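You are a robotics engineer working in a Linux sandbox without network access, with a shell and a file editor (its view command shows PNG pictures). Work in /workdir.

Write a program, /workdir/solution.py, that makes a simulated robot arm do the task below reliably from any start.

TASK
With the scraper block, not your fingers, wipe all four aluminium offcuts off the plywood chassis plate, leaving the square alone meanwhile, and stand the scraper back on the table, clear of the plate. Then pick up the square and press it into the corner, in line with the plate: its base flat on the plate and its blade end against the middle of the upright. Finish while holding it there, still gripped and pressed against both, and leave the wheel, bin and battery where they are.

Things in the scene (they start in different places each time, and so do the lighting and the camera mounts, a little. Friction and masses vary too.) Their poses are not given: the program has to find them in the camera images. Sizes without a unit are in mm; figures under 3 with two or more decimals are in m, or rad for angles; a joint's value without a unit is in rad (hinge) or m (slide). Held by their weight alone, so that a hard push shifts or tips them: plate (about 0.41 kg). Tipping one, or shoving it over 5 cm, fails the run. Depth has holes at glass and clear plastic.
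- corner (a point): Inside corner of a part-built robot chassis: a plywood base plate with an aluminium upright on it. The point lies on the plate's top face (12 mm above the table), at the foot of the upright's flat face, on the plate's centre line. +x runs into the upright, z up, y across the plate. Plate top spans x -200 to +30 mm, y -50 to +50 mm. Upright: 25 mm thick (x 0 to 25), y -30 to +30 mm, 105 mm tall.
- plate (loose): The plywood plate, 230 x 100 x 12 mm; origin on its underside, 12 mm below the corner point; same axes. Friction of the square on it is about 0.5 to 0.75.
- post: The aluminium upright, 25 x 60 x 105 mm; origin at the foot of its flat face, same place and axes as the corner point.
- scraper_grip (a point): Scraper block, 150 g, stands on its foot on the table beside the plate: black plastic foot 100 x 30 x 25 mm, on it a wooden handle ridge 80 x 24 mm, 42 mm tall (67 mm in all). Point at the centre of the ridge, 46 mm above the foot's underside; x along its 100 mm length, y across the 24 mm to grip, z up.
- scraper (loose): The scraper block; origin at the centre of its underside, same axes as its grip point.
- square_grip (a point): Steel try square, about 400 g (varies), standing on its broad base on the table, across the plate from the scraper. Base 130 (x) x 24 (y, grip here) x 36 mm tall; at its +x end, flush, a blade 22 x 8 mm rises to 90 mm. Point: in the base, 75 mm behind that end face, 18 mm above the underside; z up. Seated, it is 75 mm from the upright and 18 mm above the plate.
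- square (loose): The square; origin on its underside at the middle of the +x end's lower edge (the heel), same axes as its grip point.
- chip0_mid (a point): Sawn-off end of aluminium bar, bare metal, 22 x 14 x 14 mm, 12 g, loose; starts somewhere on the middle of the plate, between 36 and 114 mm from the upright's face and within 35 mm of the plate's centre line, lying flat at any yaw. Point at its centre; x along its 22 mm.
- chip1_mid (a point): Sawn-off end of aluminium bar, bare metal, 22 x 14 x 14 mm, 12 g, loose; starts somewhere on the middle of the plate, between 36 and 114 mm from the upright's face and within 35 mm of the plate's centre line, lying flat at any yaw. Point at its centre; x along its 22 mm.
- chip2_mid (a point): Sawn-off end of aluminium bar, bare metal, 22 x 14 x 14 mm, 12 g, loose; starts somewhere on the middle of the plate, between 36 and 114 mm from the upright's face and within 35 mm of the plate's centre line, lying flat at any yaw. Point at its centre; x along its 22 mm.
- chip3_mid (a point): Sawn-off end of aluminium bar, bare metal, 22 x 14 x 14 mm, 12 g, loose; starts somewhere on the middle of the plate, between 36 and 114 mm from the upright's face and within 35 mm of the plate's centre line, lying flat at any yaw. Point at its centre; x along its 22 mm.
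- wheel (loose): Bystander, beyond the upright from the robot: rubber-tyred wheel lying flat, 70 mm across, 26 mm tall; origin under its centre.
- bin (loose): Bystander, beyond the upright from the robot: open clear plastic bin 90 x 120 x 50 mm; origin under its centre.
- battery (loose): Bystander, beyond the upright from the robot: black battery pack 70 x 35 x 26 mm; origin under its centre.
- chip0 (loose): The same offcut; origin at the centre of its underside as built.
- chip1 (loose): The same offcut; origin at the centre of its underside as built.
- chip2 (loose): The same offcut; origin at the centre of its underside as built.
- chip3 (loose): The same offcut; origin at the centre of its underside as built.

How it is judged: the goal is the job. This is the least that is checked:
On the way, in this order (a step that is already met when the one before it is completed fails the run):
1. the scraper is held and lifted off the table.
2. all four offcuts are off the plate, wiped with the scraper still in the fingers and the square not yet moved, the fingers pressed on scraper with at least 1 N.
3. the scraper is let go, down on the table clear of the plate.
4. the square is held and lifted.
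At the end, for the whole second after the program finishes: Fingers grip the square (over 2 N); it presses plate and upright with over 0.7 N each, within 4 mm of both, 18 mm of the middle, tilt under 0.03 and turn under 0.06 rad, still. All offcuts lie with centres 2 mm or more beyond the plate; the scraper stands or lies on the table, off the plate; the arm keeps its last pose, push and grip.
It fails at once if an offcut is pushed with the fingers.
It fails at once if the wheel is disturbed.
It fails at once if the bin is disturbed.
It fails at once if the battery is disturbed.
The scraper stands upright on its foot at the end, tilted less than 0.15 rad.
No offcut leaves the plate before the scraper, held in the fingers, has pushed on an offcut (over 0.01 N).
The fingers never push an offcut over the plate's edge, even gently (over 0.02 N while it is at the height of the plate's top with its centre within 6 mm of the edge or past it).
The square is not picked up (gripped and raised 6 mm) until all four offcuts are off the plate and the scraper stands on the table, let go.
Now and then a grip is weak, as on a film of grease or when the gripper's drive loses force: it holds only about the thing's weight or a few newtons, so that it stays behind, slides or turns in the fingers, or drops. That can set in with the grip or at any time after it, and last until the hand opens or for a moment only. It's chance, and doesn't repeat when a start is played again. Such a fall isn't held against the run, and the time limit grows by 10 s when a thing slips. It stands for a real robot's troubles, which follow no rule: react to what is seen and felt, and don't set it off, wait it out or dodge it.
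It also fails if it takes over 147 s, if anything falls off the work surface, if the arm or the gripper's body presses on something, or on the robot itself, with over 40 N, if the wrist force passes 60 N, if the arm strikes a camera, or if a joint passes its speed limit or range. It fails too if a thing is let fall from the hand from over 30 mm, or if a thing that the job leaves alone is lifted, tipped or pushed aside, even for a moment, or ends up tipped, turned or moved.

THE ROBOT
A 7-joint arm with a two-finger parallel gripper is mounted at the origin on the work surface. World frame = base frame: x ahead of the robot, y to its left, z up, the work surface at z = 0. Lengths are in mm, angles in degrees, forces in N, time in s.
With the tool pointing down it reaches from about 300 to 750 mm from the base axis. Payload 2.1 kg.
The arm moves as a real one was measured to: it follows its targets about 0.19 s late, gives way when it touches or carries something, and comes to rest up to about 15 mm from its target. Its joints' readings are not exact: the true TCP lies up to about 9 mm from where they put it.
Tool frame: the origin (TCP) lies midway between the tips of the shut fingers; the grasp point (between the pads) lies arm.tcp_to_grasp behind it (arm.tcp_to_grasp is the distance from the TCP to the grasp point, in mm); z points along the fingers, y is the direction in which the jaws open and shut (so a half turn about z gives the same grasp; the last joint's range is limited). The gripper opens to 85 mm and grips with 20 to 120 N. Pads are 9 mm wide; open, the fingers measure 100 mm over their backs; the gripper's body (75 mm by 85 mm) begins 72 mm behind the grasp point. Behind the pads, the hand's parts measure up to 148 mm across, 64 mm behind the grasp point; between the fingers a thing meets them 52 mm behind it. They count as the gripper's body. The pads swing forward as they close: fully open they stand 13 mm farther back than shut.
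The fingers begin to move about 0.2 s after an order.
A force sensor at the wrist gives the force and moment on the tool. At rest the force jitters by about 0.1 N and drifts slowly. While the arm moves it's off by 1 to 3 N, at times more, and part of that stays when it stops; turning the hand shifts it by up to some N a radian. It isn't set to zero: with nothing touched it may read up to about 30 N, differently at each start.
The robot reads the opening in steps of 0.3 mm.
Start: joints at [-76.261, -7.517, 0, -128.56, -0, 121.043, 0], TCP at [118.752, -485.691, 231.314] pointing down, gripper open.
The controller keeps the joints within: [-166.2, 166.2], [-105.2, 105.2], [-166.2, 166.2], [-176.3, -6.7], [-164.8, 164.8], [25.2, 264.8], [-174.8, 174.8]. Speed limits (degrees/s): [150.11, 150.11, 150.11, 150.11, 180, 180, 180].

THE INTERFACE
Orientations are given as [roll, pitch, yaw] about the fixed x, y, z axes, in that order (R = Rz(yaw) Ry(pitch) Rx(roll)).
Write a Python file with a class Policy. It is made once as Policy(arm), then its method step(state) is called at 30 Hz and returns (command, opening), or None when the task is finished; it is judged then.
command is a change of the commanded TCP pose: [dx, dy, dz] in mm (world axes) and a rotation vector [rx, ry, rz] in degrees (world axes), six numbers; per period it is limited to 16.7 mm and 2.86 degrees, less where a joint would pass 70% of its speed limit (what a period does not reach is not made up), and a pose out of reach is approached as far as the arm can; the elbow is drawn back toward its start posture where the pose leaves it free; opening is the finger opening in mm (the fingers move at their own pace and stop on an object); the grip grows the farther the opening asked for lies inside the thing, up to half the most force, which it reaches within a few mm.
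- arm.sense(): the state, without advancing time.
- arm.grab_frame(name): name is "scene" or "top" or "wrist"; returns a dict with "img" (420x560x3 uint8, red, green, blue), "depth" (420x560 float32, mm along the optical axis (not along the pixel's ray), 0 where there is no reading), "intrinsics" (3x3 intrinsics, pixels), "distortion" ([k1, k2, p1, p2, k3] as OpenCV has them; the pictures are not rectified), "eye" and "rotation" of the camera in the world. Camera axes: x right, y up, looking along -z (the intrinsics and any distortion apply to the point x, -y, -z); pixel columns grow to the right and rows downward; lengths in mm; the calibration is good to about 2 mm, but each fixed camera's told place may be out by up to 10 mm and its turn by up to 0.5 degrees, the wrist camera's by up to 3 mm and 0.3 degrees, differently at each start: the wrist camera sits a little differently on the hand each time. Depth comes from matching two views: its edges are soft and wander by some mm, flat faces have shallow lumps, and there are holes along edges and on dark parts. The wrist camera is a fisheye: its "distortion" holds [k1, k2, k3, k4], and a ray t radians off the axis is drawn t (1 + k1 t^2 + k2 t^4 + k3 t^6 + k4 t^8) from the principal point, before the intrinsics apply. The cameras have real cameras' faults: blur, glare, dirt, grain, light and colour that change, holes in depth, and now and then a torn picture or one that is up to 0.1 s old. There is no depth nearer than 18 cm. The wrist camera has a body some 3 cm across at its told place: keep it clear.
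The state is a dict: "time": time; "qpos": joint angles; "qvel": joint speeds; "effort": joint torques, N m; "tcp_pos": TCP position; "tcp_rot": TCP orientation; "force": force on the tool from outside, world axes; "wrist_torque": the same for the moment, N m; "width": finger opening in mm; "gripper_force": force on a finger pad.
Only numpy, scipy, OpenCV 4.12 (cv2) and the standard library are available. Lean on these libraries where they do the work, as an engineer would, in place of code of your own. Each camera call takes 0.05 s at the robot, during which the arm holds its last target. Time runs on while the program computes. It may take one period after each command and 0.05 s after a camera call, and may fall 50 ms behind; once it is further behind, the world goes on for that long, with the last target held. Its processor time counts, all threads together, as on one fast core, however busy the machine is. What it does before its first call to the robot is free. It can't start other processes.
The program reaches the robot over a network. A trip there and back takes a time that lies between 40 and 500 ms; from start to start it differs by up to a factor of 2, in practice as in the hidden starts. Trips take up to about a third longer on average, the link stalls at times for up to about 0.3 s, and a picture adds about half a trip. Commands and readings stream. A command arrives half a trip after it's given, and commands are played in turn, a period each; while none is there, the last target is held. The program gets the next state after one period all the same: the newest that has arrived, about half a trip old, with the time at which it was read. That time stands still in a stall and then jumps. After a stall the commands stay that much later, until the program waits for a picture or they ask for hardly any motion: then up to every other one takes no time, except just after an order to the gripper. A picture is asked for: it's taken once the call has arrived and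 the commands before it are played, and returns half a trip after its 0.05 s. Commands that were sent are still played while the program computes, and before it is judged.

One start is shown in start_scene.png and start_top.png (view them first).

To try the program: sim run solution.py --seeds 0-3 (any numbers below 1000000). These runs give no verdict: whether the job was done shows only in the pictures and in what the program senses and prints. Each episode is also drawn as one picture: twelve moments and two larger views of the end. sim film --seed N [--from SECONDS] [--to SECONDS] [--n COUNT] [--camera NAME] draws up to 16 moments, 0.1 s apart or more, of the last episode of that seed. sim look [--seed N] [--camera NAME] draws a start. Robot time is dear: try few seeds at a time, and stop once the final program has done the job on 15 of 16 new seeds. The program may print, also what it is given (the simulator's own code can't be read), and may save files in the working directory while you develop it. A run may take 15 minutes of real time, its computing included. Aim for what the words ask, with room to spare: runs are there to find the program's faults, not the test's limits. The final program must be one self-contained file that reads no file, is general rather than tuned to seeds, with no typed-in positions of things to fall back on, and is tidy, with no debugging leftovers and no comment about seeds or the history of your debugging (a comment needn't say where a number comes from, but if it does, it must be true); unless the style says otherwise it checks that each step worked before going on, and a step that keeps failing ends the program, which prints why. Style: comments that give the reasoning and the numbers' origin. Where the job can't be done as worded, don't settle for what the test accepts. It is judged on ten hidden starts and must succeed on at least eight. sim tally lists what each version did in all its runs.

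View /workdir/start_scene.png

View /workdir/start_top.png

```bash
cd /workdir; ls -la; sim --help; sim run --help; sim look --help; sim film --help; nproc; python3 -c "import scipy,cv2,numpy;print(scipy.__version__,cv2.__version__,numpy.__version__)"
```

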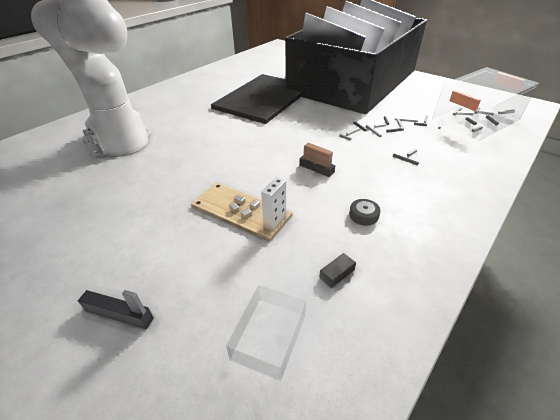

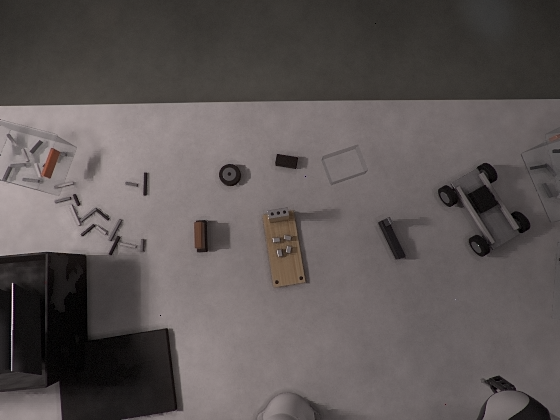

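```text
total 548
drwxr-xr-x  3 agent agent   4096 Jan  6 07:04 .
drwxr-xr-x 23 root  root    4096 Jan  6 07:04 ..
drwxr-xr-x  2 agent agent   4096 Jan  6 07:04 pics
-rw-r--r--  1 agent agent 283534 Jan  1  1970 start_scene.png
-rw-r--r--  1 agent agent 260326 Jan  1  1970 start_top.png
usage: sim [-h] {run,look,film,tally} ...

positional arguments:
  {run,look,film,tally}

options:
  -h, --help            show this help message and exit
usage: sim run [-h] [--seeds SEEDS] [--film] program

positional arguments:
  program

options:
  -h, --help     show this help message and exit
  --seeds SEEDS
  --film
usage: sim look [-h] [--seed SEED] [--camera CAMERA]

options:
  -h, --help       show this help message and exit
  --seed SEED
  --camera CAMERA
usage: sim film [-h] [--seed SEED] [--from START] [--to STOP] [--n N]
                [--camera CAMERA]

options:
  -h, --help       show this help message and exit
  --seed SEED
  --from START
  --to STOP
  --n N
  --camera CAMERA
4
1.16.1 4.12.0 2.3.5
```

```bash
cd /workdir; mkdir -p dev data; cat > dev/cap0.py <<'E'
import numpy as np, pickle, time, os
class Policy:
    def __init__(s, arm):
        s.arm=arm
        print([a for a in dir(arm) if not a.startswith('_')], arm.tcp_to_grasp)
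    def step(s, st):
        print(st)
        d={n:s.arm.grab_frame(n) for n in ('top','scene','wrist')}
        print(s.arm.sense()['time'])
        for n,f in d.items(): print(n,{k:v for k,v in f.items() if k not in('img','depth')})
        i=len([f for f in os.listdir('data') if f.startswith('s0_')])
        pickle.dump((st,d),open(f'data/s0_{i}.pkl','wb'))
        return None
E
sim run dev/cap0.py --seeds 0-0; for i in 1 2 3 4 5 6; do sim look --seed $i --camera top; done; ls pics data
```

```text
seed 0: ran (3.69 s)
  peaks (forces smoothed over 0.04 s; joint_speed as a share of its limit): {'wrist_N': 0.05, 'joint_speed': 0.0}
  printed:
    ['Unreachable', 'grab_frame', 'sense', 'tcp_to_grasp'] 18.700000000000003
    {'time': 0.0, 'qpos': array([-7.62614445e+01, -7.52844266e+00,  1.46722203e-03, -1.28619025e+02,
            6.12240939e-06,  1.21045999e+02,  1.44016899e-03]), 'qvel': array([-0.08286399, -0.00944883, -0.05067813,  0.03586105,  0.03998647,
            0.1178734 ,  0.01316874]), 'effort': array([-5.22337009e-03, -2.64543942e+01, -1.29653662e-01,  2.32479830e+01,
            6.83870242e-01,  2.42875690e+00,  5.54679761e-02]), 'tcp_pos': array([ 118.66208108, -485.29972932,  230.94497764]), 'tcp_rot': array([ 1.79999812e+02,  4.45832919e-02, -7.62614334e+01]), 'force': array([  4.10341228,   7.72764571, -12.93365621]), 'wrist_torque': array([ 0.25961829, -0.01114048,  0.07449614]), 'gripper_force': 0.0, 'width': 85.536}
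    2.1
    top {'intrinsics': array([[378.09916667,   0.        , 283.57166667],
           [  0.        , 377.62083333, 209.75083333],
           [  0.        ,   0.        ,   1.        ]]), 'distortion': array([-0.0562 ,  0.06441,  0.0006 ,  0.00081, -0.02084]), 'eye': array([4.24186321e+02, 9.01742948e-03, 1.18624825e+03]), 'rotation': array([ 9.46204802e+00, -8.39818877e-02, -9.05816453e+01])}
    scene {'intrinsics': array([[332.5875,   0.    , 279.5875],
           [  0.    , 332.5875, 211.95  ],
           [  0.    ,   0.    ,   1.    ]]), 'distortion': array([0., 0., 0., 0., 0.]), 'eye': array([ 960.64502053, -395.25433743,  584.7579774 ]), 'rotation': array([45.82061081, -0.11886783, 42.020365  ])}
    wrist {'intrinsics': array([[366.8875,   0.    , 279.5   ],
           [  0.    , 366.625 , 209.5   ],
           [  0.    ,   0.    ,   1.    ]]), 'distortion': array([-0.012,  0.   ,  0.   ,  0.   ]), 'eye': array([ 112.83329426, -414.2667883 ,  403.23140399]), 'rotation': array([-14.45607648,   0.06887766,  13.75702489])}
1 run
picture: /workdir/pics/look_1.png
picture: /workdir/pics/look_2.png
picture: /workdir/pics/look_3.png
picture: /workdir/pics/look_4.png
picture: /workdir/pics/look_5.png
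picture: /workdir/pics/look_6.png
data:
s0_0.pkl

pics:
look_1.png
look_2.png
look_3.png
look_4.png
look_5.png
look_6.png
```

```bash
cd /workdir; cat > dev/m.py <<'E'
import cv2,sys,numpy as np
def montage(ims,n):
    while len(ims)%n: ims.append(np.zeros_like(ims[0]))
    return np.vstack([np.hstack(ims[i:i+n]) for i in range(0,len(ims),n)])
if __name__=='__main__':
    cv2.imwrite(sys.argv[1],montage([cv2.imread(f) for f in sys.argv[3:]],int(sys.argv[2])))
E
python3 dev/m.py pics/m.png 3 pics/look_[1-6].png
python3 - <<'E'
import pickle,cv2,numpy as np
st,d=pickle.load(open('data/s0_0.pkl','rb'))
ims=[];ds=[]
for n,f in d.items():
    ims.append(f['img'][...,::-1]); D=f['depth']
    c=cv2.applyColorMap(np.clip((D-np.percentile(D[D>0],5))/(np.percentile(D[D>0],70)-np.percentile(D[D>0],5))*255,0,255).astype('u1'),cv2.COLORMAP_TURBO);c[D==0]=0;ds.append(c)
cv2.imwrite('pics/m2.png',np.vstack([np.hstack(ims),np.hstack(ds)]))
E
```

View /workdir/pics/m.png

View /workdir/pics/m2.png

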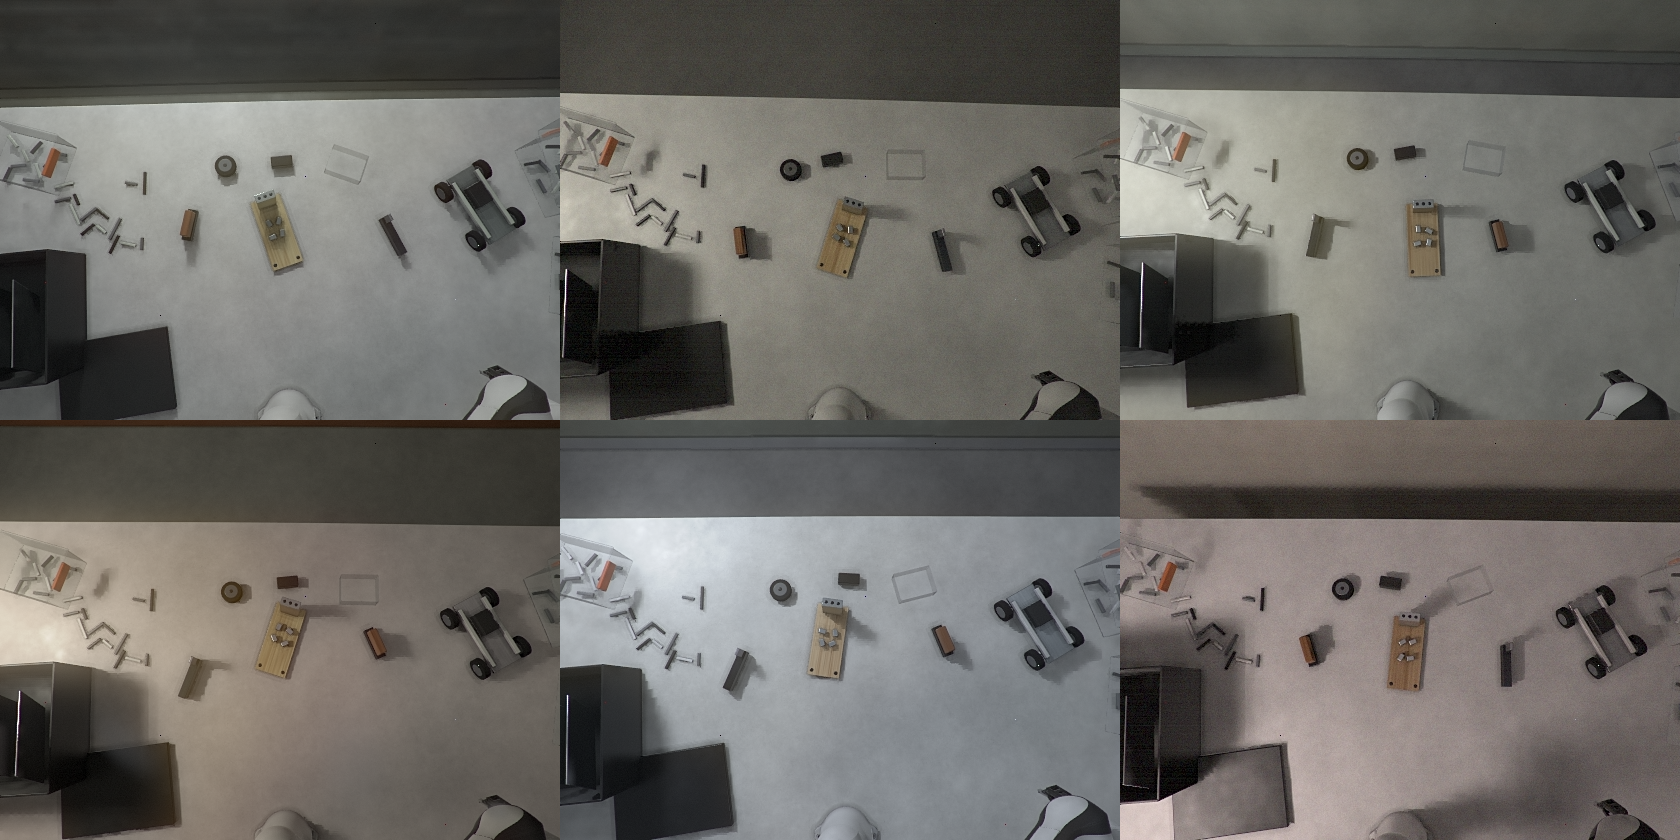

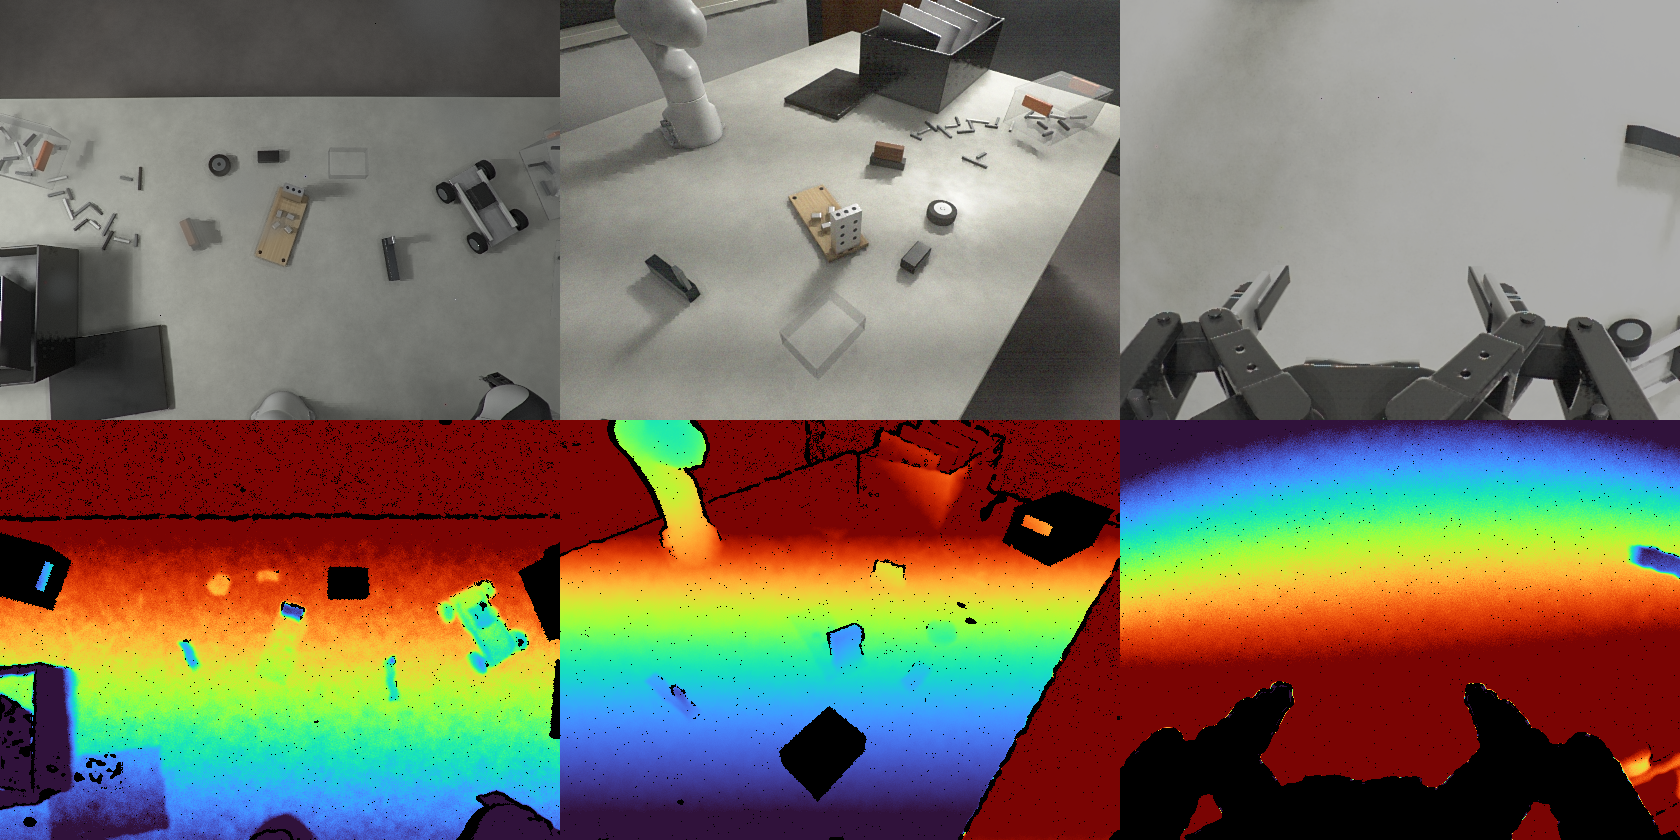

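```bash
cd /workdir; cat > dev/geo.py <<'E'
import numpy as np, cv2
from scipy.spatial.transform import Rotation as Rot
def rays(f):
    h,w=f['depth'].shape
    uv=np.stack(np.meshgrid(np.arange(w),np.arange(h)),-1).reshape(-1,1,2).astype('f8')
    D=np.asarray(f['distortion'])
    n=(cv2.fisheye.undistortPoints if len(D)==4 else cv2.undistortPoints)(uv,f['intrinsics'],D).reshape(h,w,2)
    return np.dstack([n[...,0],-n[...,1],-np.ones((h,w))])
def cloud(f):
    R=Rot.from_euler('xyz',f['rotation'],degrees=True).as_matrix()
    P=(rays(f)*f['depth'][...,None])@R.T+f['eye']
    P[f['depth']==0]=np.nan
    return P
def hcol(z,lo=-10,hi=80):
    c=cv2.applyColorMap(np.clip((np.nan_to_num(z)-lo)/(hi-lo)*255,0,255).astype('u1'),cv2.COLORMAP_TURBO);c[np.isnan(z)]=0;return c
E
python3 - <<'E'
import sys;sys.path.insert(0,'dev')
from geo import *;import pickle
st,d=pickle.load(open('data/s0_0.pkl','rb'))
o=[]
for n in d:
    P=cloud(d[n]);o.append(hcol(P[...,2]))
    m=(abs(P[...,2])<12)&(P[...,0]>100)&(P[...,0]<850)&(abs(P[...,1])<600)
    Q=P[m];A=np.c_[Q[:,:2],np.ones(len(Q))];c=np.linalg.lstsq(A,Q[:,2],rcond=None)[0];print(n,c,np.std(A@c-Q[:,2]),Q[:,2].mean())
P=cloud(d['top'])
for u,v in[(293,188),(275,260),(190,233),(392,260),(220,165),(268,156),(470,205),(140,178),(280,100)]:print(u,v,P[v,u])
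cv2.imwrite('pics/m.png',np.vstack([np.hstack(o),cv2.resize(o[0][140:300,140:420],(1680,960),interpolation=0)]))
E
```

View /workdir/pics/m.png

```text
top [-1.16849565e-03  1.97809391e-03  1.90623013e+00] 3.3118345838353522 1.3442473455753314
scene [-3.25819942e-03  3.14787067e-03  1.21447587e+01] 1.319035110006712 9.500650614273631
wrist [-0.01550326 -0.01211427  3.2827497 ] 0.9457933797233226 3.841219983755353
293 188 [667.32676705 -31.48070913 111.2410644 ]
275 260 [462.90709282  24.34028115  11.87376584]
190 233 [543.31684118 276.47071554  65.60831103]
392 260 [ 457.93115606 -329.46703629   40.13204175]
220 165 [763.6037924  196.89145245  27.63088752]
268 156 [791.6125775   44.22434495  27.65574603]
470 205 [ 621.32964075 -574.01915678   58.89308936]
140 178 [727.50480643 456.18427408  14.83667884]
280 100 [997.22051598   4.55650956  -1.99277928]
```

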